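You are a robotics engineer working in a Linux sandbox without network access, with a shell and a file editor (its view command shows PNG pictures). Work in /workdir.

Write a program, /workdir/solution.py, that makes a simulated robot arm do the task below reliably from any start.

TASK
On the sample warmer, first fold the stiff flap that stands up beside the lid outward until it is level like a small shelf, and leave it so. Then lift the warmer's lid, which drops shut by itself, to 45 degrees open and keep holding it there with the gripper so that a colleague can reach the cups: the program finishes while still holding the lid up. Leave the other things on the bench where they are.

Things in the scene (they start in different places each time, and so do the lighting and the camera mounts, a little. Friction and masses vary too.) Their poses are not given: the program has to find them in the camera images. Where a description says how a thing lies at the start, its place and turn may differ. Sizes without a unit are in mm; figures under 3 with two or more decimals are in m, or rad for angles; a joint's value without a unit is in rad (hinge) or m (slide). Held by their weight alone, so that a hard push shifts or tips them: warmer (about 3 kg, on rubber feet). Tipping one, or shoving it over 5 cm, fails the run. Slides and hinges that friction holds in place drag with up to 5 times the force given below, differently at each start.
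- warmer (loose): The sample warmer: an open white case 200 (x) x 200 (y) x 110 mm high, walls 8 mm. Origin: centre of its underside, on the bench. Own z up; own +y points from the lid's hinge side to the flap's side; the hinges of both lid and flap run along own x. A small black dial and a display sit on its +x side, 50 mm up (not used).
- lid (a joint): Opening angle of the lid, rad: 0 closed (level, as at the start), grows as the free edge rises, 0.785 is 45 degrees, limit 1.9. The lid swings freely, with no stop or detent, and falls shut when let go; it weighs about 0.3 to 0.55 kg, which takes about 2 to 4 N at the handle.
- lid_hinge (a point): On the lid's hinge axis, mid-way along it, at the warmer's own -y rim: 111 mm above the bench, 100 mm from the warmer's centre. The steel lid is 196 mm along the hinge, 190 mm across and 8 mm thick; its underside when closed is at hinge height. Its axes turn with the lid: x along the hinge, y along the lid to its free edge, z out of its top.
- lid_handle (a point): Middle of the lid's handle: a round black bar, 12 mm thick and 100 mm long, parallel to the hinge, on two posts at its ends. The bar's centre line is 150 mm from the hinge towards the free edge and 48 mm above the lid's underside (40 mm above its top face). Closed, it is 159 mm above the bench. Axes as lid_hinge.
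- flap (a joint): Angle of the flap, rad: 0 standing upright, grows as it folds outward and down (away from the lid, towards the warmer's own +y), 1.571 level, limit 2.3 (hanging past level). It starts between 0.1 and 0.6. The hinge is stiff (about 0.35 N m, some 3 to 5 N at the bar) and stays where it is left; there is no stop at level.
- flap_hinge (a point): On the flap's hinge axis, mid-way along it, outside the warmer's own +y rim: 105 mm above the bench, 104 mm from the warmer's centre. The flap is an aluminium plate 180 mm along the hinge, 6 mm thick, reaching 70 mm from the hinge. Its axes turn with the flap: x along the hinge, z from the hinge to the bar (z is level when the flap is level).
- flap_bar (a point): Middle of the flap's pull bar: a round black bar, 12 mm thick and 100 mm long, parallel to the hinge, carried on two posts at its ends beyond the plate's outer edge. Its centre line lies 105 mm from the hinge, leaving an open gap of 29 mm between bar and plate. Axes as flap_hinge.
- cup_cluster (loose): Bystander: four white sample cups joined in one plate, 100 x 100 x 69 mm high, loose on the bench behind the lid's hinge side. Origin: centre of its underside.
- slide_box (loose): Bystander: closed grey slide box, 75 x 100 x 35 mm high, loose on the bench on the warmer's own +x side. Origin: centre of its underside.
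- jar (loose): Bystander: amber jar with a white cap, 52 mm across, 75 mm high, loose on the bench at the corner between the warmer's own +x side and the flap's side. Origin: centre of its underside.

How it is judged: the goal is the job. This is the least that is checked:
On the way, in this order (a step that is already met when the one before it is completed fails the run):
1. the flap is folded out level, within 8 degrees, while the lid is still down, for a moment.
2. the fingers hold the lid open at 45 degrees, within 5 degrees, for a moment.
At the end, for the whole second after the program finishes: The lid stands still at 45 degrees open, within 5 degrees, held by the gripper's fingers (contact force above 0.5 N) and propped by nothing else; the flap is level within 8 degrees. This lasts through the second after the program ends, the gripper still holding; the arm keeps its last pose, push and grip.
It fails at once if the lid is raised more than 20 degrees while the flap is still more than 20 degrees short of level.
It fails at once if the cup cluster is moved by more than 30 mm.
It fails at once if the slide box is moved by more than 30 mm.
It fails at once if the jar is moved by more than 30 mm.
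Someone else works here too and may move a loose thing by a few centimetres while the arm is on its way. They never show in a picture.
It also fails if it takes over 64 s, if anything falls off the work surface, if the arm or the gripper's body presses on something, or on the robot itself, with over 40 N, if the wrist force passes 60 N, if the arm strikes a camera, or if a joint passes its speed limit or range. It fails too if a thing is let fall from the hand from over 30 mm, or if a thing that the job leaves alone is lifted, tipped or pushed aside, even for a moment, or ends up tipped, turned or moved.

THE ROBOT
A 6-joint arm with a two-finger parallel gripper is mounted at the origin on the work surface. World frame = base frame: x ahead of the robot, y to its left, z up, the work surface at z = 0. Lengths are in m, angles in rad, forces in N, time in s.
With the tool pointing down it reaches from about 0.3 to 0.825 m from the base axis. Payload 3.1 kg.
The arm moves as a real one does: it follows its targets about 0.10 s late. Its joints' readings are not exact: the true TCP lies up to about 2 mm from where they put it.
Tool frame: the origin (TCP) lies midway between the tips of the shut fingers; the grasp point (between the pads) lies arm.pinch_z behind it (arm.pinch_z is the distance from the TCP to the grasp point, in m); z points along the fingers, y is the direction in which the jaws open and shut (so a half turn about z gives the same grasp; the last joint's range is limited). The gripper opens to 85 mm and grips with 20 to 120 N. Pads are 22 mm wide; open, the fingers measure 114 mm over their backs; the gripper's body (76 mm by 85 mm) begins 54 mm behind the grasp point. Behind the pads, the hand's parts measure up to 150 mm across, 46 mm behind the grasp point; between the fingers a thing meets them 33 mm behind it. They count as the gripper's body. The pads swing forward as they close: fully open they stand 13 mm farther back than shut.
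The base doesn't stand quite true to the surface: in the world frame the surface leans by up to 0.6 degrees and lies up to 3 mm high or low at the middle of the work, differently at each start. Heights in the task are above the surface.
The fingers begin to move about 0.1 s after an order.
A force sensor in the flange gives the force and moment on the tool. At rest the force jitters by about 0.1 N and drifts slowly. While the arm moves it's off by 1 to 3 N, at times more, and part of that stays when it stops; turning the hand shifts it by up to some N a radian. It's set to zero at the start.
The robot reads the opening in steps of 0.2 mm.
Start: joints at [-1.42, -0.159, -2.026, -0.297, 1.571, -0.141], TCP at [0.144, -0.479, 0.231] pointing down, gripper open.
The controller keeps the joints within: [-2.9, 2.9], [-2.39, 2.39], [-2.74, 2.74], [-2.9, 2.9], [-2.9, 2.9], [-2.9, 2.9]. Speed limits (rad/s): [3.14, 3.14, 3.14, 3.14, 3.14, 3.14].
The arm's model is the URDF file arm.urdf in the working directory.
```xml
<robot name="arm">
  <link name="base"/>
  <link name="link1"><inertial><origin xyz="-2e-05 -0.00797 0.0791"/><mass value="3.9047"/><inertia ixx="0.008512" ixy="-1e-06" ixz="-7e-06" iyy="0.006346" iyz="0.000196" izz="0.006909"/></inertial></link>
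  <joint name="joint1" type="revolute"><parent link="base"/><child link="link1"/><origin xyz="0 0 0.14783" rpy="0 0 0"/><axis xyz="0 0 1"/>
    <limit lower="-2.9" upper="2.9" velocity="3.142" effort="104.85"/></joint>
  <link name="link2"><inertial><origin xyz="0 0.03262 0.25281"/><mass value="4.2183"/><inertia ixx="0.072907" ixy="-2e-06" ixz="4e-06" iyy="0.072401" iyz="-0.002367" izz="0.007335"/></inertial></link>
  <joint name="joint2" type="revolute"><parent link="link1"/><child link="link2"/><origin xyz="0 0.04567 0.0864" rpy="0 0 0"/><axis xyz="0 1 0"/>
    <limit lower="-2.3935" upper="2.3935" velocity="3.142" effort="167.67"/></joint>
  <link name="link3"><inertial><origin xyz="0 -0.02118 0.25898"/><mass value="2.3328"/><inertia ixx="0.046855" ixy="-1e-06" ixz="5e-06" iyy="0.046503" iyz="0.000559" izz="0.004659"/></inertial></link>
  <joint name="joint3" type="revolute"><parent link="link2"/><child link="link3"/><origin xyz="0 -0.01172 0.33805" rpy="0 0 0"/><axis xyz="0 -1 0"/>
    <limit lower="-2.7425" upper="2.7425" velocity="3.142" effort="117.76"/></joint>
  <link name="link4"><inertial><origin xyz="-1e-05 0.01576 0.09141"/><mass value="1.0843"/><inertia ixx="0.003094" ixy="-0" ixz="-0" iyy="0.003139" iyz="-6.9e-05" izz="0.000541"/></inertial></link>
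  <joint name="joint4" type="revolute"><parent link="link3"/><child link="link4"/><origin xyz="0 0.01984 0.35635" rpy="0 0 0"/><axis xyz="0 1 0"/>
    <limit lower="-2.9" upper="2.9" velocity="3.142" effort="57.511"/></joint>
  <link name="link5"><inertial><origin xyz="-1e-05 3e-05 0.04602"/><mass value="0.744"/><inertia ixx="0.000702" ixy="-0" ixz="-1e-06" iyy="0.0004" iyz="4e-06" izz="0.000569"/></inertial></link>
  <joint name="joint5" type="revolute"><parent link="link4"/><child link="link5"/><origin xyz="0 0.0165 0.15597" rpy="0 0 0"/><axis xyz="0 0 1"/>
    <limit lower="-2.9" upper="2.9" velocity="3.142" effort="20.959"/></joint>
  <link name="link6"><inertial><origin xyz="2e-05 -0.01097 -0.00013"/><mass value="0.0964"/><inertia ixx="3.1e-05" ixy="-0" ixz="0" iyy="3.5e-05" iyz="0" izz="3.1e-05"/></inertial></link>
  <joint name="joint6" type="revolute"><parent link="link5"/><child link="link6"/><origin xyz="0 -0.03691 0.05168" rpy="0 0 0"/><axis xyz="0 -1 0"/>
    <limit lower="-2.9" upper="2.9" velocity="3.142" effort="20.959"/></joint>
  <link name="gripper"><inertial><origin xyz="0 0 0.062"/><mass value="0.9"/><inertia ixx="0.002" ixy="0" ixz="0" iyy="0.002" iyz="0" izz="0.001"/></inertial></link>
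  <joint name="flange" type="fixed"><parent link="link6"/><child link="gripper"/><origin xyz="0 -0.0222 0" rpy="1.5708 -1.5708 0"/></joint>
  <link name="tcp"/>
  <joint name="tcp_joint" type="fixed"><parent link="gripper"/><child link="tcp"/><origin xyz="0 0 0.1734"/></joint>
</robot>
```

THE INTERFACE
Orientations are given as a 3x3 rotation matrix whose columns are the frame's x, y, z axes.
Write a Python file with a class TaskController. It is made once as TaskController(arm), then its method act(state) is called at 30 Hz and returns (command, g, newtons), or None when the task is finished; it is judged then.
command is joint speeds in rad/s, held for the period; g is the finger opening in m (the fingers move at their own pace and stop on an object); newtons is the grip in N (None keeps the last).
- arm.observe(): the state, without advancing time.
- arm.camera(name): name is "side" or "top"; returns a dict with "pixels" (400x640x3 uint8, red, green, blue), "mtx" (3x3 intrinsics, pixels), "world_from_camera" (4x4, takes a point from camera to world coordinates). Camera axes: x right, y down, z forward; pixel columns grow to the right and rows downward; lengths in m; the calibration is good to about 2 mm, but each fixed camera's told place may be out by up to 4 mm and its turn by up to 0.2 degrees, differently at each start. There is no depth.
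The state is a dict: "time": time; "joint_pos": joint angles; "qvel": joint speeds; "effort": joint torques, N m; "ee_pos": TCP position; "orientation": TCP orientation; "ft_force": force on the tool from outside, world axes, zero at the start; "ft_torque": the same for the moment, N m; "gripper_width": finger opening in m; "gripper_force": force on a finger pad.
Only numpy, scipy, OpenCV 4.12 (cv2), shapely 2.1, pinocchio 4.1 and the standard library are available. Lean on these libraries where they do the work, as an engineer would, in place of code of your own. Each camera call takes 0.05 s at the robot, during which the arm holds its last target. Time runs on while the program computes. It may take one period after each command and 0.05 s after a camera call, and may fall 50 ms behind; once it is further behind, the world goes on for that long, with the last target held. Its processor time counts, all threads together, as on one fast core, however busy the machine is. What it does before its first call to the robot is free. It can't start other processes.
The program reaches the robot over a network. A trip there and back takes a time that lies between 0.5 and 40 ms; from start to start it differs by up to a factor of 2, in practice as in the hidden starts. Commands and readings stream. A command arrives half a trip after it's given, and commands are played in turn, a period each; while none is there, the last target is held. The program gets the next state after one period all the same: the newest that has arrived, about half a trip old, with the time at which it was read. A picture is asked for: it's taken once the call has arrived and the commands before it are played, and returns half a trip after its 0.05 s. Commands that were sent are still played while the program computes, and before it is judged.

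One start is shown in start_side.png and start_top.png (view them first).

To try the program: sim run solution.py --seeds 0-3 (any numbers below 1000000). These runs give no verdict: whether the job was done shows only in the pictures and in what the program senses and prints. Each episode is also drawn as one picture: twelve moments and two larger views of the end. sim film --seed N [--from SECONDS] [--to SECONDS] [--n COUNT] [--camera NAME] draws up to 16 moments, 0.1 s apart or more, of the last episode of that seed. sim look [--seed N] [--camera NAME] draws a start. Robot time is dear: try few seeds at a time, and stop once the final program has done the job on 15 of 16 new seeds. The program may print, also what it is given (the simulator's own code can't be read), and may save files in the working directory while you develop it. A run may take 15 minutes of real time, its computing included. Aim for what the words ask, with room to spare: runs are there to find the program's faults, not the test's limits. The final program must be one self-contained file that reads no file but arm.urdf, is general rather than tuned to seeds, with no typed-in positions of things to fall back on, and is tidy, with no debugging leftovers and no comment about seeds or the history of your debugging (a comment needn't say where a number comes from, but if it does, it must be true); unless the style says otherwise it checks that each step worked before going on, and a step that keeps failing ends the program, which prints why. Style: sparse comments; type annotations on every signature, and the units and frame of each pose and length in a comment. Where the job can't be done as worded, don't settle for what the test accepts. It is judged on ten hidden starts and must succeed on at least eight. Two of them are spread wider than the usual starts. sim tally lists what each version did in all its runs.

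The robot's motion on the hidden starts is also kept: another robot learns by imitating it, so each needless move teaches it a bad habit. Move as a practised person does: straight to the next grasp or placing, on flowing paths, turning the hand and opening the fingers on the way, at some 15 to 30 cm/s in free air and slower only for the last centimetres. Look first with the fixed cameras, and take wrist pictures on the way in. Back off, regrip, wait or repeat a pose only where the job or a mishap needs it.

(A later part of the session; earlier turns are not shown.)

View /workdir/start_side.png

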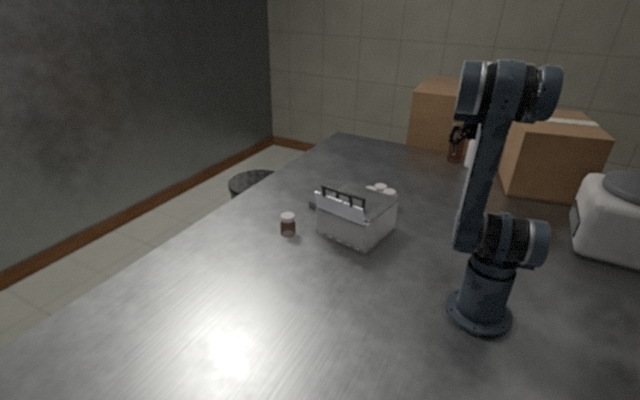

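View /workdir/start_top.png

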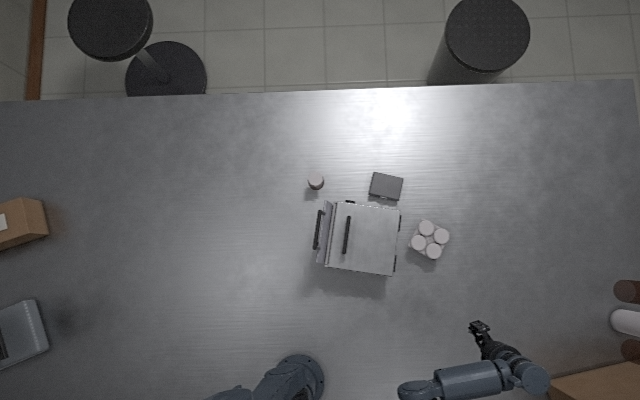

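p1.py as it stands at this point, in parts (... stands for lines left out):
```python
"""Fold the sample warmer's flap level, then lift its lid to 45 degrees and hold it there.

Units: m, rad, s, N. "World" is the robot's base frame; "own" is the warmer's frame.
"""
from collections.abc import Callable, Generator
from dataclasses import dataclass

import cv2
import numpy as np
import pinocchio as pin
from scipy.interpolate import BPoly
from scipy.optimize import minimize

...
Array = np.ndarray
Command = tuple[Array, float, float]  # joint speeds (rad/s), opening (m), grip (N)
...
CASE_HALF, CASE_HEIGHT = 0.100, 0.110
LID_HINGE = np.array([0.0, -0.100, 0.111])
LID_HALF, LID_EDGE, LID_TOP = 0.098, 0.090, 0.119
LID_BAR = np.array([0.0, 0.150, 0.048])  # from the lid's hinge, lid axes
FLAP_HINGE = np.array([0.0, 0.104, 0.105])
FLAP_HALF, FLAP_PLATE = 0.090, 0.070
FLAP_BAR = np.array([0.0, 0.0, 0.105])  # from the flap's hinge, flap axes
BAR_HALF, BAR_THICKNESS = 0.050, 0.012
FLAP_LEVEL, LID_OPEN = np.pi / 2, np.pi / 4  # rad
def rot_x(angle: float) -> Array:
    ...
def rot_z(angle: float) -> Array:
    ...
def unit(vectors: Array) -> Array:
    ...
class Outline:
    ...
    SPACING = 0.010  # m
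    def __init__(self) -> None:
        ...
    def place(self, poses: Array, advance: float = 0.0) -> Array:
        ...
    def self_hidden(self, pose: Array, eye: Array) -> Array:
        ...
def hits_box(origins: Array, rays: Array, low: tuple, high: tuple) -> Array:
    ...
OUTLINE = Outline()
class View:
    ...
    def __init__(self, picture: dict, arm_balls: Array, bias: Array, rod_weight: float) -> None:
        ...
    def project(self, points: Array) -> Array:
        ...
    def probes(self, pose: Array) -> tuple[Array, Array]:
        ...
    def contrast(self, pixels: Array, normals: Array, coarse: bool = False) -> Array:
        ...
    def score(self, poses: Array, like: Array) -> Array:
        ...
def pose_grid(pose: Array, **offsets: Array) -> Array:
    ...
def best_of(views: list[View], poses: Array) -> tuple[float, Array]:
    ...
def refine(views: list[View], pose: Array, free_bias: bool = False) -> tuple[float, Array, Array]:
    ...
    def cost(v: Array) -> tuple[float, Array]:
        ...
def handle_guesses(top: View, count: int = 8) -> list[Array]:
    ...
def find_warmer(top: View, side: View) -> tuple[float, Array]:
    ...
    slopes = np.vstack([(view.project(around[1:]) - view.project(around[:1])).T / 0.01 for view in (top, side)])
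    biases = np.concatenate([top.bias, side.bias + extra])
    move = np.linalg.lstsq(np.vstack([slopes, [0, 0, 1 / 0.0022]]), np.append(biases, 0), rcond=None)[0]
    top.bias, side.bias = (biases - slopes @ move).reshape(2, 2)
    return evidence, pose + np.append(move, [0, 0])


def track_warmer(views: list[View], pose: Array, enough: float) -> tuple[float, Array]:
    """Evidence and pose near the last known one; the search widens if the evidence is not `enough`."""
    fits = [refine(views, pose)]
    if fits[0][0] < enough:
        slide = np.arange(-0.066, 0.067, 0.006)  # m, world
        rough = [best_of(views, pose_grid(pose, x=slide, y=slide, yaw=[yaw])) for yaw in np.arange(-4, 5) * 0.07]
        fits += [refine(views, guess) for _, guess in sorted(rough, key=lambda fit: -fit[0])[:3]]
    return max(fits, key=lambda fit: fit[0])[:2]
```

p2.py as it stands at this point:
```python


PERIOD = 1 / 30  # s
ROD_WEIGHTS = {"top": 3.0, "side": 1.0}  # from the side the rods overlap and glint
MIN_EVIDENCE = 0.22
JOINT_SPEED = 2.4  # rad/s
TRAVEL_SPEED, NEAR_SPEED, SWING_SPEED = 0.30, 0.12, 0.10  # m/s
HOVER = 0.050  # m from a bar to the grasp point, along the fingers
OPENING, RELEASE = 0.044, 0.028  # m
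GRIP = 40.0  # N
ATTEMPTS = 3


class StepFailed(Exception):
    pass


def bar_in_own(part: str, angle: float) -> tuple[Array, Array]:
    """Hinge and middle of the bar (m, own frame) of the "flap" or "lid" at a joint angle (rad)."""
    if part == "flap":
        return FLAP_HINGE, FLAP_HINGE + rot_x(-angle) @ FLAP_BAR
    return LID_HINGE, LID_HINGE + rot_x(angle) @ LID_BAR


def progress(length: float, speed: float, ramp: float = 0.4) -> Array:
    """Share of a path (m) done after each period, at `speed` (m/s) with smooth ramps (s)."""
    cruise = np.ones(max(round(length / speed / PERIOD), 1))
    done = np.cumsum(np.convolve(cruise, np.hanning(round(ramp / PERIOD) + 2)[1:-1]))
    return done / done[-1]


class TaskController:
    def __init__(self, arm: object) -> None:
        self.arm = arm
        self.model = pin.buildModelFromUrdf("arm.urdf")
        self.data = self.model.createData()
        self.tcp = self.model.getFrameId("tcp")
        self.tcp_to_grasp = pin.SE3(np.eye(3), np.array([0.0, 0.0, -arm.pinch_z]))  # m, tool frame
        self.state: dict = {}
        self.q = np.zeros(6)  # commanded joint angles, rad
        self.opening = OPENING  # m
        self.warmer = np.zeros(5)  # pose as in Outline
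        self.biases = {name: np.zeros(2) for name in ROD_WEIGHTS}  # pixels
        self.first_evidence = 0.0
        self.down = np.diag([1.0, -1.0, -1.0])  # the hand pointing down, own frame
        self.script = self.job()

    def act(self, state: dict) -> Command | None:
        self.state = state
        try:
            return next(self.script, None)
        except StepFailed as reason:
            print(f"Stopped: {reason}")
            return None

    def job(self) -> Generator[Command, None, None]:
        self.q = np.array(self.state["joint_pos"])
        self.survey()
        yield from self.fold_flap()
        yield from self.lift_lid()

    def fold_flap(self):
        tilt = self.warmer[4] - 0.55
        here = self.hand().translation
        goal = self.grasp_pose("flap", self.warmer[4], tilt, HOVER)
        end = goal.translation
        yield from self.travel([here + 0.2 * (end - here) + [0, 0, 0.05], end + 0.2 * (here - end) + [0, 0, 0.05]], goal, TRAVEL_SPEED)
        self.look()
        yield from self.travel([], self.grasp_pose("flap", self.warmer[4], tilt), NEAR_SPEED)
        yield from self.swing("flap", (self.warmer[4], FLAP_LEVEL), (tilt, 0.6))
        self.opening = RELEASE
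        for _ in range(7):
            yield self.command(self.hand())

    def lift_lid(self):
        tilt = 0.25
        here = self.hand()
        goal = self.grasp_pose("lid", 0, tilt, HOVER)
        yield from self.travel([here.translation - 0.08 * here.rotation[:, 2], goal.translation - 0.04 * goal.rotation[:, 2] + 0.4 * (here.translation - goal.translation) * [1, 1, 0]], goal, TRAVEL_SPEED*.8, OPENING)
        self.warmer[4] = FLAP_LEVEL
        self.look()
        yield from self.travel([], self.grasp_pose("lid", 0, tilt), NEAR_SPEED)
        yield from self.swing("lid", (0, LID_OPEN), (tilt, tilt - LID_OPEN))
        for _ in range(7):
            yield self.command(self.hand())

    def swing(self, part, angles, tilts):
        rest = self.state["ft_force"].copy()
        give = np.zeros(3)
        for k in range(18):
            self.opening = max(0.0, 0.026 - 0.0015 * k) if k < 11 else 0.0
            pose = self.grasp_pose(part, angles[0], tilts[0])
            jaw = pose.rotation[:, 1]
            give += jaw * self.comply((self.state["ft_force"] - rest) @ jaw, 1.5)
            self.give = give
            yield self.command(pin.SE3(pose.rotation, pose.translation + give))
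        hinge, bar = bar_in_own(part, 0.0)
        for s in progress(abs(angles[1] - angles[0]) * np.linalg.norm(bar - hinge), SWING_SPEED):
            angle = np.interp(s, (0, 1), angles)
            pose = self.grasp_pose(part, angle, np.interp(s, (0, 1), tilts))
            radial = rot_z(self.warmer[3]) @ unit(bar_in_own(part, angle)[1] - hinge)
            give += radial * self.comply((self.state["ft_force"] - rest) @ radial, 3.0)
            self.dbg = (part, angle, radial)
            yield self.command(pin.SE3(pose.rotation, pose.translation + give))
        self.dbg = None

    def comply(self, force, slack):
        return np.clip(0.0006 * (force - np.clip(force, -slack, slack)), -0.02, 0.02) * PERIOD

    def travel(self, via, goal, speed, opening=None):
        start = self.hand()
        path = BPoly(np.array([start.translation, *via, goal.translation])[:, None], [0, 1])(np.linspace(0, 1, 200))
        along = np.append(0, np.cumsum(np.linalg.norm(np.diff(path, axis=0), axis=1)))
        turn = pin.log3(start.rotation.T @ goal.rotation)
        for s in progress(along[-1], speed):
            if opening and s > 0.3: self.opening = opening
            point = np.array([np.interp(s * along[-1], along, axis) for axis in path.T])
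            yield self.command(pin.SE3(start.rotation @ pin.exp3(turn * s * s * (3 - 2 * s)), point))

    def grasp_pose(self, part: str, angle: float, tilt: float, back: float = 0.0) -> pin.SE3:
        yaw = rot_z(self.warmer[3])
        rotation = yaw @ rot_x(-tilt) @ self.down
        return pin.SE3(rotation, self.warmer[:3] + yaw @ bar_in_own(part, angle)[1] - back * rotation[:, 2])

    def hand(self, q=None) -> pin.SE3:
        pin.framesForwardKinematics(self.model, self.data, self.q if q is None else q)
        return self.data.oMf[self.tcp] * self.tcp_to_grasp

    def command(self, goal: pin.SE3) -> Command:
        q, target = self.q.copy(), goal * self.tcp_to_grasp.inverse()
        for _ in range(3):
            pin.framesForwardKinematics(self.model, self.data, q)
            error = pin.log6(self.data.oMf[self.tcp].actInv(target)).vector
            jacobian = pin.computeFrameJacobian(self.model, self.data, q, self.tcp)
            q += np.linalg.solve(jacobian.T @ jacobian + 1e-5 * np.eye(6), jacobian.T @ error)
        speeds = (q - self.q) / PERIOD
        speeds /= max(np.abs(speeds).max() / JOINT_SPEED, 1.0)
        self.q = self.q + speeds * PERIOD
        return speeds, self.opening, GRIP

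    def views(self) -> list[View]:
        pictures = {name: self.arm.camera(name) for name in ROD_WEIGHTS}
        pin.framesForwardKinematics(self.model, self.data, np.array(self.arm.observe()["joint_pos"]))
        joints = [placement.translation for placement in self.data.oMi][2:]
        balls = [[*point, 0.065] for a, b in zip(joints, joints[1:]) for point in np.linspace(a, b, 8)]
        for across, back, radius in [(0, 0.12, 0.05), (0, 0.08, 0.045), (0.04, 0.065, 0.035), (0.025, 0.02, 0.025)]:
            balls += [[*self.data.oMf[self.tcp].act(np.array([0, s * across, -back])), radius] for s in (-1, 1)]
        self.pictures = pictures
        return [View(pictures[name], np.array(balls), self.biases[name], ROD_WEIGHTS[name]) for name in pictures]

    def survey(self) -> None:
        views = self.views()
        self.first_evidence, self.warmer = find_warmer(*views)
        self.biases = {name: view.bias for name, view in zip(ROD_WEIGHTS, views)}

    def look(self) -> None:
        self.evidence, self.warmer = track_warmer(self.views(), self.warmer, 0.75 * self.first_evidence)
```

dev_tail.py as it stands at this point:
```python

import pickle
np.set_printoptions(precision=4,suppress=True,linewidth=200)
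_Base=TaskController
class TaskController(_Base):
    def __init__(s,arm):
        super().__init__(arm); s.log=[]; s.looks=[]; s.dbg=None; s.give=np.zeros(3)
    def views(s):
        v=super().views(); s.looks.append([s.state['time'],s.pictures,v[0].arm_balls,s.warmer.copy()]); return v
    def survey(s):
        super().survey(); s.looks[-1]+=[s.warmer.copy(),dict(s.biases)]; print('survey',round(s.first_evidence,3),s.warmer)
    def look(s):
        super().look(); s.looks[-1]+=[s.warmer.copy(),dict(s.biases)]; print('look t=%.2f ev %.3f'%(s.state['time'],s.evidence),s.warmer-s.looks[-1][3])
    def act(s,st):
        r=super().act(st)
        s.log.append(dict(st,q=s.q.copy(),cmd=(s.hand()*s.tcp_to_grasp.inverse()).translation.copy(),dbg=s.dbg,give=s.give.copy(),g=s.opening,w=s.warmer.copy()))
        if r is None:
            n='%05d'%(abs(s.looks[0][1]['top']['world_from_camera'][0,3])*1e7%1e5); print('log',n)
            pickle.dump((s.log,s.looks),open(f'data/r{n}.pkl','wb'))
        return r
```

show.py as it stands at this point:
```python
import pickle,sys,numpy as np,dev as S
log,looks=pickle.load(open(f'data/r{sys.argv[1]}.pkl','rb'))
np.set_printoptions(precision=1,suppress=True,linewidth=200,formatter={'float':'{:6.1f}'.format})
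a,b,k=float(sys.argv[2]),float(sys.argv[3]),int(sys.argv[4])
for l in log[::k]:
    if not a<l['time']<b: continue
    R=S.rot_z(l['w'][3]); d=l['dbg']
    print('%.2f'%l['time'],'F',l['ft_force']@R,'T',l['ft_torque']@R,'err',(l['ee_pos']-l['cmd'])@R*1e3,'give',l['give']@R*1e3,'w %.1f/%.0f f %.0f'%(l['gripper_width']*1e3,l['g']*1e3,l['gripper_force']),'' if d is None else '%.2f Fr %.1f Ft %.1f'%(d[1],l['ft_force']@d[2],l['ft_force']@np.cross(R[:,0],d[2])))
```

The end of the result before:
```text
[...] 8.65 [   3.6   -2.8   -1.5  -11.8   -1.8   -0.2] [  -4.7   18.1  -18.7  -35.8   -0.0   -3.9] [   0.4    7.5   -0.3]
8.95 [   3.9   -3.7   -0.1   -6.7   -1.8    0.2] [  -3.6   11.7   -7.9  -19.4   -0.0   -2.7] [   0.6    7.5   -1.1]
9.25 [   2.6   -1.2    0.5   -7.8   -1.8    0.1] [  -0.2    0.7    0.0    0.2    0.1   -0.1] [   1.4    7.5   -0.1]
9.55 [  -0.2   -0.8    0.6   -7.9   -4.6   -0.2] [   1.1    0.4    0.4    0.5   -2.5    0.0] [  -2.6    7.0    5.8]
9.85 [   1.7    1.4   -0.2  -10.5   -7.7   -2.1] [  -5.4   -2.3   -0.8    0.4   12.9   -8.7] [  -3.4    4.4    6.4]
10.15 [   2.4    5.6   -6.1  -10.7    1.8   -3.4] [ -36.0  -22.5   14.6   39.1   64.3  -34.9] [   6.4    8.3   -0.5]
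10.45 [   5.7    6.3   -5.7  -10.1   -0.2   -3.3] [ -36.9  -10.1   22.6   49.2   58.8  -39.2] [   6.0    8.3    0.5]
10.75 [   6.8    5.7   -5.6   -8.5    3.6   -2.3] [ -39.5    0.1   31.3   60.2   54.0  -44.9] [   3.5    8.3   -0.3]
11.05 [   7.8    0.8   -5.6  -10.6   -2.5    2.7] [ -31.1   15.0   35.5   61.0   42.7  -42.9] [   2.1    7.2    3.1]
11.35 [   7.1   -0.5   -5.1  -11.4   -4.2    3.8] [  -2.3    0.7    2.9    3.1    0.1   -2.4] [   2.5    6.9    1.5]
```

```bash
cd /workdir; python - <<'E'
s=open('p1.py').read()
s=s.replace("from collections.abc import Callable, Generator\nfrom dataclasses import dataclass\n","from collections import deque\nfrom collections.abc import Callable, Iterator\n")
i=s.index("def track_warmer")
s=s[:i]+'''def track_warmer(views: list[View], pose: Array, enough: float) -> tuple[float, Array]:
    """Evidence and pose near the last known one; the search widens if the evidence is not `enough`."""
    fits = [refine(views, pose)]
    if fits[0][0] < enough or np.linalg.norm(fits[0][1][:2] - pose[:2]) > 0.003:
        slide = np.arange(-0.066, 0.067, 0.006)  # m, world
        rough = [best_of(views, pose_grid(pose, x=slide, y=slide, yaw=[yaw])) for yaw in np.arange(-4, 5) * 0.07]
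        fits += [refine(views, guess) for _, guess in sorted(rough, key=lambda fit: -fit[0])[:3]]
    pose = max(fits, key=lambda fit: fit[0])[1]
    sweep = pose_grid(pose, flap=np.arange(0, 2.3, 0.025) - pose[4])
    swung = max((best_of(views, part) for part in np.array_split(sweep, 8)), key=lambda fit: fit[0])[1]
    if abs(swung[4] - pose[4]) > 0.06:
        fits.append(refine(views, swung))
    return max(fits, key=lambda fit: fit[0])[:2]
'''
open('p1.py','w').write(s)
E
cat > p2.py <<'E'


PERIOD = 1 / 30  # s
ROD_WEIGHTS = {"top": 3.0, "side": 1.0}  # from the side the rods overlap and glint
MIN_EVIDENCE = 0.22
JOINT_SPEED = 2.4  # rad/s
TRAVEL_SPEED, NEAR_SPEED, SWING_SPEED = 0.28, 0.13, 0.10  # m/s
OPENING, RELEASE = 0.044, 0.028  # m; RELEASE fits the gap behind the flap's bar
GRIP, FIRM_GRIP = 40.0, 100.0  # N
BUMP_FORCE, JAM_FORCE = 12.0, 42.0  # N
LID_TILT = 0.25  # rad, the hand's lean towards own +y on the closed lid
FLAP_TOLERANCE, LID_TOLERANCE = np.radians(5.5), np.radians(3.0)
ATTEMPTS = 4
UP = np.array([0.0, 0.0, 1.0])


class StepFailed(Exception):
    pass


def hinge_and_lever(part: str, angle: float) -> tuple[Array, Array]:
    """Hinge and hinge-to-bar vector (m, own frame) of the "flap" or "lid" at a joint angle (rad)."""
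    if part == "flap":
        return FLAP_HINGE, rot_x(-angle) @ FLAP_BAR
    return LID_HINGE, rot_x(angle) @ LID_BAR


def flap_tilt(angle: float, start: float) -> float:
    """The hand's lean towards own +y at a flap angle, in a fold from `start` (all rad).

    The hand first turns faster than the flap, so that twisting the bar replaces part of the
    pull that could tip the case. It stops turning near the end to keep the wrist off the bench.
    """
    follow = -np.logaddexp(-8 * (angle - 0.5), -8 * 0.6) / 8
    return follow - 0.2 * np.cos(start) * np.exp(-abs(angle - start) / 0.15)


def lid_tilt(angle: float, start: float) -> float:
    """As flap_tilt, for a hand that turns with the lid and so ends up clear of the opening."""
    return LID_TILT - angle


def progress(length: float, speed: float, ramp: float = 0.4) -> Array:
    """Share of a path (m) done after each period, at `speed` (m/s) with smooth ramps (s)."""
    cruise = np.ones(max(round(length / speed / PERIOD), 1))
    done = np.cumsum(np.convolve(cruise, np.hanning(round(ramp / PERIOD) + 2)[1:-1]))
    return done / done[-1]


def give_way(force: float, slack: float) -> float:
    """How far (m) to yield in one period to a force (N) beyond `slack` (N)."""
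    return np.clip(0.0006 * (force - np.clip(force, -slack, slack)), -0.02, 0.02) * PERIOD


class TaskController:
    """Hand poses are those of the grasp point, with the tool's axes (m, world)."""

    def __init__(self, arm: object) -> None:
        self.arm = arm
        self.model = pin.buildModelFromUrdf("arm.urdf")
        self.data = self.model.createData()
        self.tcp = self.model.getFrameId("tcp")
        self.tcp_to_grasp = pin.SE3(np.eye(3), -arm.pinch_z * UP)  # m, tool frame
        self.state: dict = {}
        self.q = np.zeros(6)  # commanded joint angles, rad
        self.trim = np.zeros(3)  # m, world; added to goals to cancel joint play and relieve contact
        self.goals: deque[Array] = deque(maxlen=5)  # m, world; the arm is now at the oldest two
        self.free_force = np.zeros(3)  # N, world; the sensor's reading without contact
        self.opening, self.grip = OPENING, GRIP  # m, N
        self.down = np.diag([1.0, -1.0, -1.0])  # the hand pointing down, own frame
        self.warmer = np.zeros(5)  # pose as in Outline
        self.lid = 0.0  # rad
        self.biases = {name: np.zeros(2) for name in ROD_WEIGHTS}  # pixels
        self.first_evidence = 0.0
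        self.script = self.job()

    def act(self, state: dict) -> Command | None:
        self.state = state
        try:
            return next(self.script, None)
        except StepFailed as reason:
            print(f"Giving up: {reason}")
            return None

    def job(self) -> Iterator[Command]:
        self.q = np.array(self.state["joint_pos"])
        self.survey()
        for attempts_left in reversed(range(ATTEMPTS)):
            try:
                if not self.flap_is_level():
                    yield from self.fold_flap()
                yield from self.lift_lid()
                return
            except StepFailed as reason:
                yield from self.back_off()
                if not attempts_left:
                    raise
                print(f"Trying again: {reason}")
                self.look()

    def fold_flap(self) -> Iterator[Command]:
        self.grip = FIRM_GRIP
        yield from self.hover("flap")
        yield from self.grasp("flap")
        yield from self.swing("flap", FLAP_LEVEL)
        yield from self.release()

    def lift_lid(self) -> Iterator[Command]:
        self.grip = GRIP
        yield from self.hover("lid")
        if not self.flap_is_level():
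            raise StepFailed(f"the flap is at {np.degrees(self.warmer[4]):.0f} degrees, not level")
        yield from self.grasp("lid")
        yield from self.swing("lid", LID_OPEN)
        for _ in range(6):
            yield self.hold()
        _, y, z = (self.measured() - self.warmer[:3]) @ rot_z(self.warmer[3]) - LID_HINGE  # m, own axes
        angle = np.arctan2(z, y) - np.arctan2(LID_BAR[2], LID_BAR[1])
        if not self.holds_bar() or abs(angle - LID_OPEN) > LID_TOLERANCE:
            raise StepFailed("the lid is not held at 45 degrees")
        print(f"Flap at {np.degrees(self.warmer[4]):.1f} degrees, lid held at {np.degrees(angle):.1f} degrees")

    def hover(self, part: str) -> Iterator[Command]:
        """Arc to just above the part's bar and look again, following the warmer if it was moved."""
        here, goal = self.aimed(), self.hover_pose(part)
        start, end = here.translation, goal.translation  # m, world
        via = [np.append((start + share * (end - start))[:2], end[2] + 0.03) for share in (0.3, 0.8)]
        if np.linalg.norm(start - self.grasp_pose("flap").translation) < 0.03:
            via[:1] = [start - back * here.rotation[:, 2] for back in (0.04, 0.08)]
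        if np.linalg.norm(end - start) > 0.015:
            yield from self.travel(via, goal, TRAVEL_SPEED)
        for _ in range(ATTEMPTS):
            self.look()
            if np.linalg.norm(self.hover_pose(part).translation - goal.translation) < 0.010:
                return
            goal = self.hover_pose(part)
            yield from self.travel([], goal, TRAVEL_SPEED)
        raise StepFailed("the warmer keeps moving")

    def grasp(self, part: str) -> Iterator[Command]:
        """Come down along the fingers and close them, letting the bar centre the hand."""
        self.free_force = np.array(self.state["ft_force"])
        self.trim = self.hand(self.q).translation - self.measured()
        goal = self.grasp_pose(part)
        jaws, fingers = goal.rotation[:, 1], goal.rotation[:, 2]
        for command in self.travel([goal.translation - back * fingers for back in (0.045, 0.03)], goal, NEAR_SPEED):
            if np.linalg.norm(self.contact_force()) > BUMP_FORCE:
                raise StepFailed(f"the hand bumped into something on its way to the {part}")
            yield command
        for tick in range(40):
            self.opening = 0.026 - 0.0015 * tick if tick < 10 else 0.0
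            self.trim += jaws * give_way(self.contact_force() @ jaws, 1.5)
            yield self.command(goal)
            if tick > 10 and self.holds_bar():
                self.warmer[:3] += jaws * ((self.measured() - goal.translation) @ jaws)
                return
        raise StepFailed(f"the fingers did not close on the {part}'s bar")

    def swing(self, part: str, end: float, jam_force: float = JAM_FORCE) -> Iterator[Command]:
        """Carry the held bar round its hinge to `end` (rad): exact along the arc, yielding across it."""
        start, yaw = self.angle_of(part), rot_z(self.warmer[3])
        axis = yaw[:, 0]
        radius = np.linalg.norm(hinge_and_lever(part, start)[1])  # m
        for share in progress(abs(end - start) * radius, SWING_SPEED):
            angle = start + share * (end - start)
            radial = yaw @ hinge_and_lever(part, angle)[1] / radius
            tangent, force = np.cross(axis, radial), self.contact_force()
            if not self.holds_bar():
                raise StepFailed(f"the {part}'s bar slipped out of the fingers")
            if np.linalg.norm(force) > jam_force:
                raise StepFailed(f"the {part} is jammed")
            if part == "flap":
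                self.warmer[4] = angle
                self.grip = np.interp(angle, (0.8, 1.0), (FIRM_GRIP, GRIP))
                force = force - 10.0 * np.cos(angle) * radial  # leaning on the hinge steadies the case
            else:
                self.lid = angle
            self.trim += radial * give_way(force @ radial, 3.0) + axis * give_way(force @ axis, 3.0)
            self.trim -= 0.08 * tangent * (self.tracking_error() @ tangent)
            yield self.command(self.grasp_pose(part, start))

    def release(self) -> Iterator[Command]:
        self.opening = max(self.opening, RELEASE)
        for _ in range(30):
            if self.state["gripper_width"] > BAR_THICKNESS + 0.006:
                return
            yield self.hold()
        raise StepFailed("the fingers do not open")

    def back_off(self) -> Iterator[Command]:
        """After a mishap: put the lid down if it is held, let go and withdraw from the bar."""
        if self.lid > 0 and self.holds_bar():
            yield from self.swing("lid", 0.0, JAM_FORCE + 12.0)
        here = self.aimed()
        gap = min(np.linalg.norm(here.translation - self.grasp_pose(part).translation) for part in TILTS)  # m
        self.lid = 0.0
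        yield from self.release()
        if gap < 0.05:
            yield from self.travel([], here * pin.SE3(np.eye(3), (gap - 0.07) * UP), TRAVEL_SPEED)

    def travel(self, via: list[Array], goal: pin.SE3, speed: float) -> Iterator[Command]:
        """Follow a Bezier curve with control points `via` (m, world) to a hand pose at `speed` (m/s)."""
        start = self.aimed()
        curve = BPoly(np.array([start.translation, *via, goal.translation])[:, None], [0, 1])
        path = curve(np.linspace(0, 1, 200))  # m, world
        along = np.append(0, np.cumsum(np.linalg.norm(np.diff(path, axis=0), axis=1)))  # m
        turn = pin.log3(start.rotation.T @ goal.rotation)
        for share in progress(max(along[-1], 0.2 * np.linalg.norm(turn)), speed):
            if share * along[-1] > 0.03:
                self.opening = OPENING
            point = np.array([np.interp(share * along[-1], along, axis) for axis in path.T])
            yield self.command(pin.SE3(start.rotation @ pin.exp3(turn * share ** 2 * (3 - 2 * share)), point))

    def command(self, goal: pin.SE3) -> Command:
        """One period's step to a hand pose."""
        self.goals.append(goal.translation.copy())
        target = pin.SE3(goal.rotation, goal.translation + self.trim) * self.tcp_to_grasp.inverse()
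        q = self.q.copy()
        for _ in range(3):
            pin.framesForwardKinematics(self.model, self.data, q)
            error = pin.log6(self.data.oMf[self.tcp].actInv(target)).vector
            jacobian = pin.computeFrameJacobian(self.model, self.data, q, self.tcp)
            q += np.linalg.solve(jacobian.T @ jacobian + 1e-5 * np.eye(6), jacobian.T @ error)
            q = np.clip(q, self.model.lowerPositionLimit + 0.04, self.model.upperPositionLimit - 0.04)
        if np.linalg.norm(error[:3]) > 0.02:
            raise StepFailed("the path leaves the arm's reach")
        speeds = (q - self.q) / PERIOD
        speeds /= max(np.abs(speeds).max() / JOINT_SPEED, 1.0)
        self.q = self.q + speeds * PERIOD
        return speeds, self.opening, self.grip

    def hold(self) -> Command:
        return np.zeros(6), self.opening, self.grip

    def angle_of(self, part: str) -> float:
        return self.warmer[4] if part == "flap" else self.lid

    def grasp_pose(self, part: str, start: float | None = None) -> pin.SE3:
        """Hand pose on the part's bar, in a swing that began at `start` (rad) or is about to begin."""
        angle, yaw = self.angle_of(part), rot_z(self.warmer[3])
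        tilt = TILTS[part](angle, angle if start is None else start)
        return pin.SE3(yaw @ rot_x(-tilt) @ self.down, self.warmer[:3] + yaw @ sum(hinge_and_lever(part, angle)))

    def hover_pose(self, part: str) -> pin.SE3:
        """Hand pose with both fingertips well above the part's bar."""
        grasp = self.grasp_pose(part)
        return pin.SE3(grasp.rotation, grasp.translation - 0.05 * grasp.rotation[:, 2] + 0.015 * UP)

    def hand(self, q: Array) -> pin.SE3:
        pin.framesForwardKinematics(self.model, self.data, q)
        return self.data.oMf[self.tcp] * self.tcp_to_grasp

    def aimed(self) -> pin.SE3:
        """The hand pose last asked for."""
        return pin.SE3(np.eye(3), -self.trim) * self.hand(self.q)

    def measured(self) -> Array:
        """The grasp point (m, world) by the joints' readings."""
        return self.state["ee_pos"] - self.arm.pinch_z * self.state["orientation"][:, 2]

    def tracking_error(self) -> Array:
        """Offset (m, world) of the hand from its path, allowing for the arm's lag."""
        return self.measured() - (self.goals[0] + self.goals[1]) / 2

    def contact_force(self) -> Array:
        return self.state["ft_force"] - self.free_force

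    def holds_bar(self) -> bool:
        return abs(self.state["gripper_width"] - BAR_THICKNESS) < 0.007 and self.state["gripper_force"] > GRIP / 2

    def flap_is_level(self) -> bool:
        return abs(self.warmer[4] - FLAP_LEVEL) < FLAP_TOLERANCE

    def views(self) -> list[View]:
        """Fresh pictures from both cameras, with the arm masked out."""
        pictures = {name: self.arm.camera(name) for name in ROD_WEIGHTS}
        self.state = self.arm.observe()
        hand = self.hand(np.array(self.state["joint_pos"]))
        joints = [placement.translation for placement in self.data.oMi][2:]  # m, world
        balls = [[*point, 0.06] for a, b in zip(joints, joints[1:]) for point in np.linspace(a, b, 8)]
        # Balls that cover the gripper: m, tool axes, from the grasp point.
        for across, back, radius in [(0, 0.1, 0.05), (0, 0.06, 0.045), (0.04, 0.045, 0.035), (0.025, 0, 0.025)]:
            balls += [[*hand.act(np.array([0.0, side * across, -back])), radius] for side in (-1, 1)]
        return [View(pictures[name], np.array(balls), self.biases[name], ROD_WEIGHTS[name]) for name in pictures]

    def survey(self) -> None:
        for _ in range(ATTEMPTS):
            views = self.views()
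            self.first_evidence, self.warmer = find_warmer(*views)
            if self.first_evidence > MIN_EVIDENCE:
                break
        else:
            raise StepFailed("the warmer is not to be seen")
        self.biases = {name: view.bias for name, view in zip(ROD_WEIGHTS, views)}
        if rot_z(self.warmer[3])[:, 0] @ self.warmer[:3] < 0:
            self.down = rot_z(np.pi) @ self.down  # keeps the last joint near the middle of its range

    def look(self) -> None:
        for _ in range(ATTEMPTS):
            evidence, pose = track_warmer(self.views(), self.warmer, 0.75 * self.first_evidence)
            if evidence > MIN_EVIDENCE:
                self.warmer = pose
                return
        raise StepFailed("the cameras have lost the warmer")
E
python - <<'E'
s=open('/workdir/p2.py').read()
a=s.index("def lid_tilt"); b=s.index("def progress")
s=s[:a]+s[b:]
s=s.replace("tilt = TILTS[part](angle, angle if start is None else start)","tilt = flap_tilt(angle, angle if start is None else start) if part == \"flap\" else LID_TILT - angle")
s=s.replace("""        gap = min(np.linalg.norm(here.translation - self.grasp_pose(part).translation) for part in TILTS)  # m
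""","""        gap = min(np.linalg.norm(here.translation - self.grasp_pose(part).translation)
                  for part in ("flap", "lid"))  # m
""")
open('/workdir/p2.py','w').write(s)
E
sed -i 's/import Callable, Iterator/import Iterator/' p1.py
cat > dev_tail.py <<'E'

import pickle
np.set_printoptions(precision=4,suppress=True,linewidth=200)
_Base=TaskController; _tw=track_warmer; _ev=[0]
def track_warmer(*a):
    r=_tw(*a); _ev[0]=r[0]; return r
class _Arm:
    def __init__(s,a): s.a=a; s.pinch_z=a.pinch_z; s.observe=a.observe; s.pics={}
    def camera(s,n): s.pics[n]=s.a.camera(n); return s.pics[n]
class TaskController(_Base):
    def __init__(s,arm):
        super().__init__(_Arm(arm)); s.log=[]; s.looks=[]; s.part=None
    def views(s):
        v=super().views(); s.looks.append([s.state['time'],dict(s.arm.pics),v[0].arm_balls,s.warmer.copy(),s.warmer.copy(),dict(s.biases)]); return v
    def survey(s):
        super().survey(); s.looks[-1][4:]=[s.warmer.copy(),dict(s.biases)]; print('survey',round(s.first_evidence,3),s.warmer)
    def look(s):
        prev=s.looks[-1][4]
        super().look(); s.looks[-1][4]=s.warmer.copy(); print('look t=%.2f ev %.3f'%(s.state['time'],_ev[0]),(s.warmer-prev)[:4],'flap %.3f'%s.warmer[4])
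    def swing(s,part,*a):
        s.part=part
        try: yield from super().swing(part,*a)
        finally: s.part=None
    def job(s):
        yield from super().job()
        for _ in range(30): yield s.hold()
        s.views()
    def act(s,st):
        r=super().act(st)
        dbg=s.part and (s.part,s.angle_of(s.part),rot_z(s.warmer[3])@unit(hinge_and_lever(s.part,s.angle_of(s.part))[1]))
        s.log.append(dict(st,q=s.q.copy(),err=s.tracking_error() if len(s.goals)>1 else np.zeros(3),F=s.contact_force(),dbg=dbg,give=s.trim.copy(),g=s.opening,w=s.warmer.copy()))
        if r is None:
            n='%05d'%(abs(s.looks[0][1]['top']['world_from_camera'][0,3])*1e7%1e5); print('log',n)
            pickle.dump((s.log,s.looks),open(f'data/r{n}.pkl','wb'))
        return r
E
cat > show.py <<'E'
import pickle,sys,numpy as np,dev as S
log,looks=pickle.load(open(f'data/r{sys.argv[1]}.pkl','rb'))
np.set_printoptions(precision=1,suppress=True,linewidth=200,formatter={'float':'{:5.1f}'.format})
a,b,k=float(sys.argv[2]),float(sys.argv[3]),int(sys.argv[4])
for i,l in enumerate(log):
    if 0.024<l['g']<0.0261 or i==0: T0,F0=l['ft_torque'],l['ft_force']
    if i%k or not a<l['time']<b: continue
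    R=S.rot_z(l['w'][3]); d=l['dbg']
    C=(l['ft_torque']-T0-np.cross(l['orientation'][:,2]*.1547,l['ft_force']-F0))@R[:,0]
    print('%.2f'%l['time'],'F',l['F']@R,'C %.2f'%C,'err',l['err']@R*1e3,'trim',l['give']@R*1e3,'w %.1f/%.0f f %.0f'%(l['gripper_width']*1e3,l['g']*1e3,l['gripper_force']),'' if d is None else '%.2f Fr %.1f Ft %.1f'%(d[1],l['F']@d[2],l['F']@np.cross(R[:,0],d[2])))
E
cat p1.py p2.py dev_tail.py > dev.py; sim run dev.py --seeds 1-3; python show.py 20061 3.8 12.5 3
```

```text
seed 1: ran (13.8 s, 0.14 s of it while the program computed)
  peaks (forces smoothed over 0.04 s; joint_speed as a share of its limit): {'wrist_N': 21.21, 'joint_speed': 0.45}
  printed:
    survey 0.421 [0.4898 0.0789 0.0006 0.2444 0.1462]
    look t=3.39 ev 0.401 [ 0.      0.0005  0.     -0.0007] flap 0.150
    look t=8.18 ev 0.360 [ 0.0012 -0.0013 -0.0015 -0.011 ] flap 1.558
    Flap at 89.3 degrees, lid held at 46.2 degrees
    log 20061
seed 2: ran (12.89 s, 0.12 s of it while the program computed)
  peaks (forces smoothed over 0.04 s; joint_speed as a share of its limit): {'wrist_N': 20.56, 'joint_speed': 0.37}
  printed:
    survey 0.402 [ 0.4543 -0.1451  0.     -0.3813  0.5625]
    look t=2.92 ev 0.375 [-0.0003  0.0002  0.      0.0105] flap 0.568
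    look t=7.28 ev 0.336 [-0.0002  0.0007 -0.     -0.005 ] flap 1.547
    Flap at 88.6 degrees, lid held at 45.9 degrees
    log 53388
seed 3: ran (12.58 s, 0.14 s of it while the program computed)
  peaks (forces smoothed over 0.04 s; joint_speed as a share of its limit): {'wrist_N': 22.73, 'joint_speed': 0.5}
  printed:
    survey 0.45 [ 0.4515 -0.2588 -0.0006  0.2282  0.2585]
    look t=2.34 ev 0.370 [ 0.0005 -0.      0.      0.0022] flap 0.259
    look t=7.01 ev 0.407 [-0.0002 -0.0009 -0.0004 -0.0007] flap 1.518
    Flap at 87.0 degrees, lid held at 45.1 degrees
    log 38282
seed 1 drawn, picture: /workdir/pics/film_17_1.png
seed 2 drawn, picture: /workdir/pics/film_17_2.png
seed 3 drawn, picture: /workdir/pics/film_17_3.png
3 run
3.83 F [  0.6  -0.0  -0.6] C -0.82 err [  3.4  -4.3   5.7] trim [  0.1  -1.2  -1.9] w 44.1/44 f 0 
3.92 F [ -0.1   0.0  -0.5] C -0.84 err [  3.6  -6.3   5.6] trim [  0.1  -1.2  -1.9] w 44.1/44 f 0 
4.03 F [ -1.0   0.5  -0.3] C -0.91 err [  3.8  -7.1   5.4] trim [  0.1  -1.2  -1.9] w 44.1/44 f 0 
4.12 F [  0.2  -0.2  -0.2] C -0.82 err [  3.7  -6.6   4.4] trim [  0.1  -1.2  -1.9] w 44.1/44 f 0 
4.22 F [  0.7  -0.1  -0.8] C -0.78 err [  3.3  -5.0   2.8] trim [  0.1  -1.2  -1.9] w 44.1/44 f 0 
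4.33 F [  0.3   0.4  -0.1] C 0.04 err [  2.7  -2.9   1.2] trim [  0.1  -1.2  -1.9] w 44.1/23 f 0 
4.42 F [  0.1  -0.1   0.1] C 0.11 err [  2.4  -1.8   0.6] trim [  0.1  -1.2  -1.9] w 39.3/18 f 0 
4.53 F [  0.8   0.2  -0.3] C 0.08 err [  2.0  -1.3   0.2] trim [  0.1  -1.2  -1.9] w 24.4/14 f 0 
4.62 F [  0.4  -0.1  -0.1] C 0.10 err [  1.8  -1.1  -0.1] trim [  0.1  -1.2  -1.9] w 16.5/0 f 0 
4.72 F [  0.4  -0.3  -0.8] C 0.12 err [  1.8  -2.9  -0.7] trim [  0.1  -1.3  -1.9] w 12.0/0 f 0 
4.83 F [ -2.1   0.4   1.2] C -0.04 err [  1.8  -3.0  -0.4] trim [  0.1  -0.6  -2.4] w 8.9/0 f 98 0.16 Fr 1.2 Ft -0.2
4.92 F [-12.0   0.2  10.5] C 0.24 err [  2.2  -0.9   0.9] trim [ -0.2  -0.2  -2.5] w 8.9/0 f 99 0.19 Fr 10.4 Ft 1.8
5.03 F [-11.2  -5.5  17.0] C 0.59 err [  3.3  -2.7   1.2] trim [ -0.7   0.1  -2.5] w 8.9/0 f 99 0.26 Fr 15.0 Ft 9.7
5.12 F [ -4.0  -3.5  12.5] C 0.68 err [  3.3  -2.2   1.1] trim [ -1.0   0.2  -2.5] w 8.9/0 f 99 0.36 Fr 10.5 Ft 7.6
5.22 F [  9.0  -1.3   1.3] C 0.71 err [  2.5  -2.9   1.6] trim [ -0.8   0.0  -2.6] w 8.9/0 f 97 0.45 Fr 0.6 Ft 1.7
5.33 F [  8.2   2.1   6.2] C 0.87 err [  1.1  -0.8   0.7] trim [ -0.5  -0.4  -2.5] w 8.9/0 f 98 0.54 Fr 6.4 Ft 1.4
5.42 F [  8.8   3.0   3.6] C 1.06 err [  0.9  -0.5   0.4] trim [ -0.1  -0.9  -2.2] w 8.9/0 f 98 0.64 Fr 4.6 Ft -0.3
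5.53 F [  6.2   3.3   4.1] C 1.10 err [  0.9  -0.5   0.2] trim [  0.2  -1.4  -1.8] w 8.9/0 f 98 0.73 Fr 5.2 Ft 0.3
5.62 F [  4.9   4.0   1.4] C 0.92 err [  0.8  -0.4  -0.1] trim [  0.3  -1.9  -1.3] w 8.9/0 f 98 0.83 Fr 3.8 Ft -1.7
5.72 F [  4.6   4.1   0.7] C 0.96 err [  0.7  -0.7   0.1] trim [  0.4  -2.4  -0.7] w 8.9/0 f 98 0.92 Fr 3.7 Ft -1.9
5.83 F [  3.4   3.7   1.1] C 0.92 err [  0.7  -1.2   0.5] trim [  0.5  -2.7  -0.3] w 8.9/0 f 98 1.02 Fr 3.7 Ft -1.0
5.92 F [  2.3   4.4   0.5] C 0.64 err [  0.6  -1.5   0.9] trim [  0.5  -2.9   0.2] w 8.9/0 f 98 1.11 Fr 4.2 Ft -1.5
6.03 F [  1.6   2.7   2.5] C 0.69 err [  0.5  -1.8   1.4] trim [  0.5  -3.0   0.5] w 8.9/0 f 98 1.21 Fr 3.4 Ft 1.3
6.12 F [ -0.8   3.0   4.6] C 0.27 err [  0.5  -2.0   2.0] trim [  0.5  -3.1   0.7] w 8.9/0 f 98 1.30 Fr 4.1 Ft 3.6
6.22 F [ -3.6   4.7   8.1] C -0.04 err [  0.5  -2.2   3.0] trim [  0.5  -3.1   0.8] w 8.9/0 f 98 1.40 Fr 6.0 Ft 7.1
6.33 F [ -4.1   2.2  10.6] C -0.47 err [  0.4  -2.2   4.1] trim [  0.4  -3.1   0.6] w 8.9/0 f 99 1.49 Fr 3.1 Ft 10.4
6.42 F [ -7.3   0.6  14.2] C -0.98 err [  1.3  -1.9   5.3] trim [  0.2  -3.1   0.2] w 8.9/0 f 99 1.55 Fr 1.0 Ft 14.1
6.53 F [ -8.3   0.3  17.1] C -1.06 err [  3.4  -1.4   6.8] trim [ -0.2  -3.1  -0.8] w 8.9/0 f 99 1.57 Fr 0.4 Ft 17.1
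6.62 F [  0.7   2.9   9.2] C -0.37 err [  3.3  -0.4   4.2] trim [ -0.3  -3.0  -1.6] w 8.9/28 f 96 
6.72 F [ -1.2   3.2  10.9] C -0.30 err [  3.3  -0.4   2.4] trim [ -0.3  -3.0  -1.6] w 8.9/28 f 96 
6.83 F [  0.7   4.0  -1.9] C 0.09 err [  1.6  -0.2  -0.2] trim [ -0.3  -3.0  -1.6] w 18.5/28 f 0 
6.92 F [  0.9   4.6  -1.6] C 0.08 err [  1.1  -0.6  -0.8] trim [ -0.3  -3.0  -1.6] w 27.9/28 f 0 
7.03 F [  1.5   4.2  -0.5] C 0.19 err [  0.5  -1.6  -2.9] trim [ -0.3  -3.0  -1.6] w 28.0/28 f 0 
7.12 F [ -0.4   4.4  -3.6] C 0.01 err [ -3.0  -6.4 -11.5] trim [ -0.3  -3.0  -1.6] w 28.0/44 f 0 
7.22 F [  0.5   3.5  -4.7] C 0.02 err [ -2.5  -4.0 -14.9] trim [ -0.3  -3.0  -1.6] w 28.5/44 f 0 
7.33 F [ -2.9   5.9  -3.0] C -0.03 err [ -3.0   8.2 -13.3] trim [ -0.3  -3.0  -1.6] w 42.4/44 f 0 
7.42 F [  0.6   4.3  -0.4] C 0.12 err [  0.4  10.5  -7.3] trim [ -0.3  -3.0  -1.6] w 44.1/44 f 0 
7.53 F [ -0.6   3.5  -2.0] C 0.10 err [ -0.4  11.0  -7.2] trim [ -0.3  -3.0  -1.6] w 44.1/44 f 0 
7.62 F [ -0.5   3.9  -1.5] C 0.05 err [  0.1  11.3  -5.9] trim [ -0.3  -3.0  -1.6] w 44.1/44 f 0 
7.72 F [  0.8   3.0  -0.3] C 0.19 err [  0.5  11.4  -4.9] trim [ -0.3  -3.0  -1.6] w 44.1/44 f 0 
7.83 F [ -0.4   5.4   1.4] C -0.11 err [  1.1  10.8  -3.1] trim [ -0.3  -3.0  -1.6] w 44.1/44 f 0 
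7.92 F [ -0.0  -0.4   0.4] C 0.51 err [  1.7   3.5  -0.9] trim [ -0.3  -3.0  -1.6] w 44.1/44 f 0 
8.03 F [  0.0   0.0   0.0] C -0.05 err [  1.2  -2.1  -1.9] trim [ -1.5  -1.6  -0.4] w 44.1/44 f 0 
8.28 F [ -0.6  -0.0  -0.2] C 0.02 err [  0.8  -0.9   0.2] trim [ -1.5  -1.6  -0.4] w 44.1/44 f 0 
8.38 F [ -0.4  -0.3   0.3] C 0.07 err [  0.2  -0.5   1.8] trim [ -1.5  -1.6  -0.4] w 44.1/44 f 0 
8.47 F [  0.0  -0.3   0.6] C 0.08 err [  0.6  -0.7   5.9] trim [ -1.5  -1.6  -0.4] w 44.1/44 f 0 
8.57 F [  0.3  -0.6  -0.5] C 0.11 err [  0.5  -0.2   7.1] trim [ -1.5  -1.6  -0.4] w 44.1/44 f 0 
8.68 F [ -0.5  -0.7  -0.6] C 0.11 err [  0.3   0.5   7.2] trim [ -1.5  -1.6  -0.4] w 44.1/44 f 0 
8.78 F [  0.2  -0.5  -0.4] C 0.09 err [  0.3   1.0   7.0] trim [ -1.5  -1.6  -0.4] w 44.1/44 f 0 
8.88 F [ -0.3  -0.9  -0.1] C 0.17 err [  0.2   0.9   6.4] trim [ -1.5  -1.6  -0.4] w 44.1/44 f 0 
8.97 F [ -0.7  -0.5  -1.0] C 0.07 err [ -0.0   0.5   4.8] trim [ -1.5  -1.6  -0.4] w 44.1/44 f 0 
9.07 F [ -0.1  -1.0  -0.5] C 0.00 err [  0.1  -0.1   3.2] trim [ -1.5  -1.6  -0.4] w 44.1/24 f 0 
9.18 F [  0.2  -1.1   0.2] C 0.03 err [  0.4  -0.5   2.6] trim [ -1.5  -1.6  -0.4] w 43.4/20 f 0 
9.28 F [ -0.0  -0.5  -0.1] C -0.06 err [  0.4  -0.8   2.3] trim [ -1.5  -1.6  -0.4] w 29.5/15 f 0 
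9.38 F [ -0.4  -1.2   0.2] C 0.06 err [  0.4  -0.9   2.0] trim [ -1.5  -1.6  -0.4] w 18.1/0 f 0 
9.47 F [  0.0  -0.7   0.3] C -0.01 err [  0.3  -1.0   1.9] trim [ -1.5  -1.6  -0.4] w 13.5/0 f 0 
9.57 F [ -2.4  -0.7   3.5] C -0.11 err [  0.4  -1.4   2.0] trim [ -1.5  -1.5  -0.7] w 10.6/0 f 39 0.00 Fr 0.4 Ft 3.5
9.68 F [ -3.5   0.1   4.3] C -0.15 err [  0.4   0.4   1.4] trim [ -1.5  -1.3  -1.2] w 10.6/0 f 39 0.02 Fr 1.5 Ft 4.0
9.78 F [ -5.8   0.1   6.1] C -0.17 err [  0.5   1.0  -0.2] trim [ -1.6  -1.3  -1.4] w 10.6/0 f 39 0.06 Fr 2.3 Ft 5.7
9.88 F [ 10.3   0.5  -1.6] C -0.20 err [ -0.2   2.4  -4.4] trim [ -1.3  -1.4  -1.0] w 10.6/0 f 39 0.12 Fr -0.2 Ft -1.7
9.97 F [  6.6   2.0  -2.3] C -0.33 err [ -1.8   3.9  -7.7] trim [ -1.1  -1.9  -0.1] w 10.6/0 f 39 0.18 Fr 0.7 Ft -3.0
10.07 F [  4.0   2.6  -0.1] C -0.16 err [ -1.6   4.3  -7.3] trim [ -1.0  -2.6   1.0] w 10.6/0 f 39 0.24 Fr 2.2 Ft -1.4
10.18 F [  1.5   4.6   1.5] C -0.26 err [ -1.4   4.4  -6.4] trim [ -1.0  -3.2   2.0] w 10.6/0 f 39 0.31 Fr 4.6 Ft -1.5
10.28 F [ -0.3   3.5   2.2] C 0.06 err [ -1.2   4.3  -5.3] trim [ -1.0  -3.7   2.7] w 10.6/0 f 39 0.37 Fr 4.1 Ft -0.5
10.38 F [ -1.1   4.8   2.9] C -0.08 err [ -1.0   4.2  -4.4] trim [ -1.0  -4.0   3.4] w 10.6/0 f 39 0.44 Fr 5.6 Ft -1.1
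10.47 F [ -2.0   4.9   3.4] C -0.03 err [ -0.9   4.0  -3.6] trim [ -1.0  -4.3   3.9] w 10.6/0 f 40 0.50 Fr 5.8 Ft -1.2
10.57 F [ -3.8   5.2   3.7] C -0.06 err [ -0.7   3.9  -2.9] trim [ -1.0  -4.5   4.3] w 10.6/0 f 40 0.56 Fr 6.2 Ft -1.6
10.68 F [ -1.6   2.0   1.8] C -0.07 err [ -0.7   3.3  -1.7] trim [ -1.0  -4.6   4.5] w 10.6/0 f 39 0.63 Fr 2.6 Ft -0.5
10.78 F [  2.3  -0.5  -1.8] C -0.35 err [ -0.6   1.9  -0.1] trim [ -1.0  -4.3   4.3] w 10.6/0 f 39 0.69 Fr -1.8 Ft -0.5
10.88 F [  3.1  -1.6  -1.8] C -0.26 err [ -0.5   1.8   0.2] trim [ -1.0  -4.0   4.1] w 10.6/0 f 39 0.75 Fr -2.4 Ft 0.5
10.97 F [  2.6  -1.9   0.3] C -0.26 err [ -0.4   1.6   0.3] trim [ -1.0  -3.6   3.9] w 10.6/0 f 39 0.78 Fr -0.6 Ft 1.8
11.07 F [  0.3  -1.4   1.0] C -0.27 err [ -0.3   0.9   0.8] trim [ -1.0  -3.4   3.7] w 10.6/0 f 39 0.79 Fr 0.3 Ft 1.7
11.18 F [  2.2  -2.1  -1.0] C -0.20 err [ -0.3  -1.0   1.8] trim [ -1.0  -3.3   3.7] w 10.6/0 f 39 
11.28 F [  4.0  -2.2  -3.4] C -0.22 err [ -0.3  -2.4   2.6] trim [ -1.0  -3.3   3.7] w 10.6/0 f 39 
11.38 F [  5.1  -2.8  -4.2] C -0.19 err [ -0.3  -3.4   3.1] trim [ -1.0  -3.3   3.7] w 10.6/0 f 39 
11.47 F [  3.9  -3.5  -5.4] C -0.13 err [ -0.3  -3.9   3.4] trim [ -1.0  -3.3   3.7] w 10.6/0 f 39 
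11.57 F [  3.5  -3.8  -6.3] C -0.15 err [ -0.3  -4.3   3.6] trim [ -1.0  -3.3   3.7] w 10.6/0 f 39 
11.68 F [  2.8  -4.4  -7.2] C -0.15 err [ -0.3  -4.5   3.8] trim [ -1.0  -3.3   3.7] w 10.6/0 f 39 
11.78 F [  2.1  -4.0  -7.9] C -0.21 err [ -0.3  -4.7   3.9] trim [ -1.0  -3.3   3.7] w 10.6/0 f 39 
11.88 F [  0.5  -4.1  -7.1] C -0.16 err [ -0.2  -5.3   4.1] trim [ -1.0  -3.3   3.7] w 10.6/0 f 39 
11.97 F [ -0.5  -4.0  -6.8] C -0.11 err [ -0.2  -5.8   4.3] trim [ -1.0  -3.3   3.7] w 10.6/0 f 39 
12.07 F [ -0.6  -4.1  -7.3] C -0.12 err [ -0.2  -5.8   4.4] trim [ -1.0  -3.3   3.7] w 10.6/0 f 39 
12.18 F [ -1.0  -4.1  -7.3] C -0.13 err [ -0.2  -5.9   4.4] trim [ -1.0  -3.3   3.7] w 10.6/0 f 39 
12.28 F [ -1.3  -3.9  -7.0] C -0.12 err [ -0.1  -6.2   4.5] trim [ -1.0  -3.3   3.7] w 10.6/0 f 39
```

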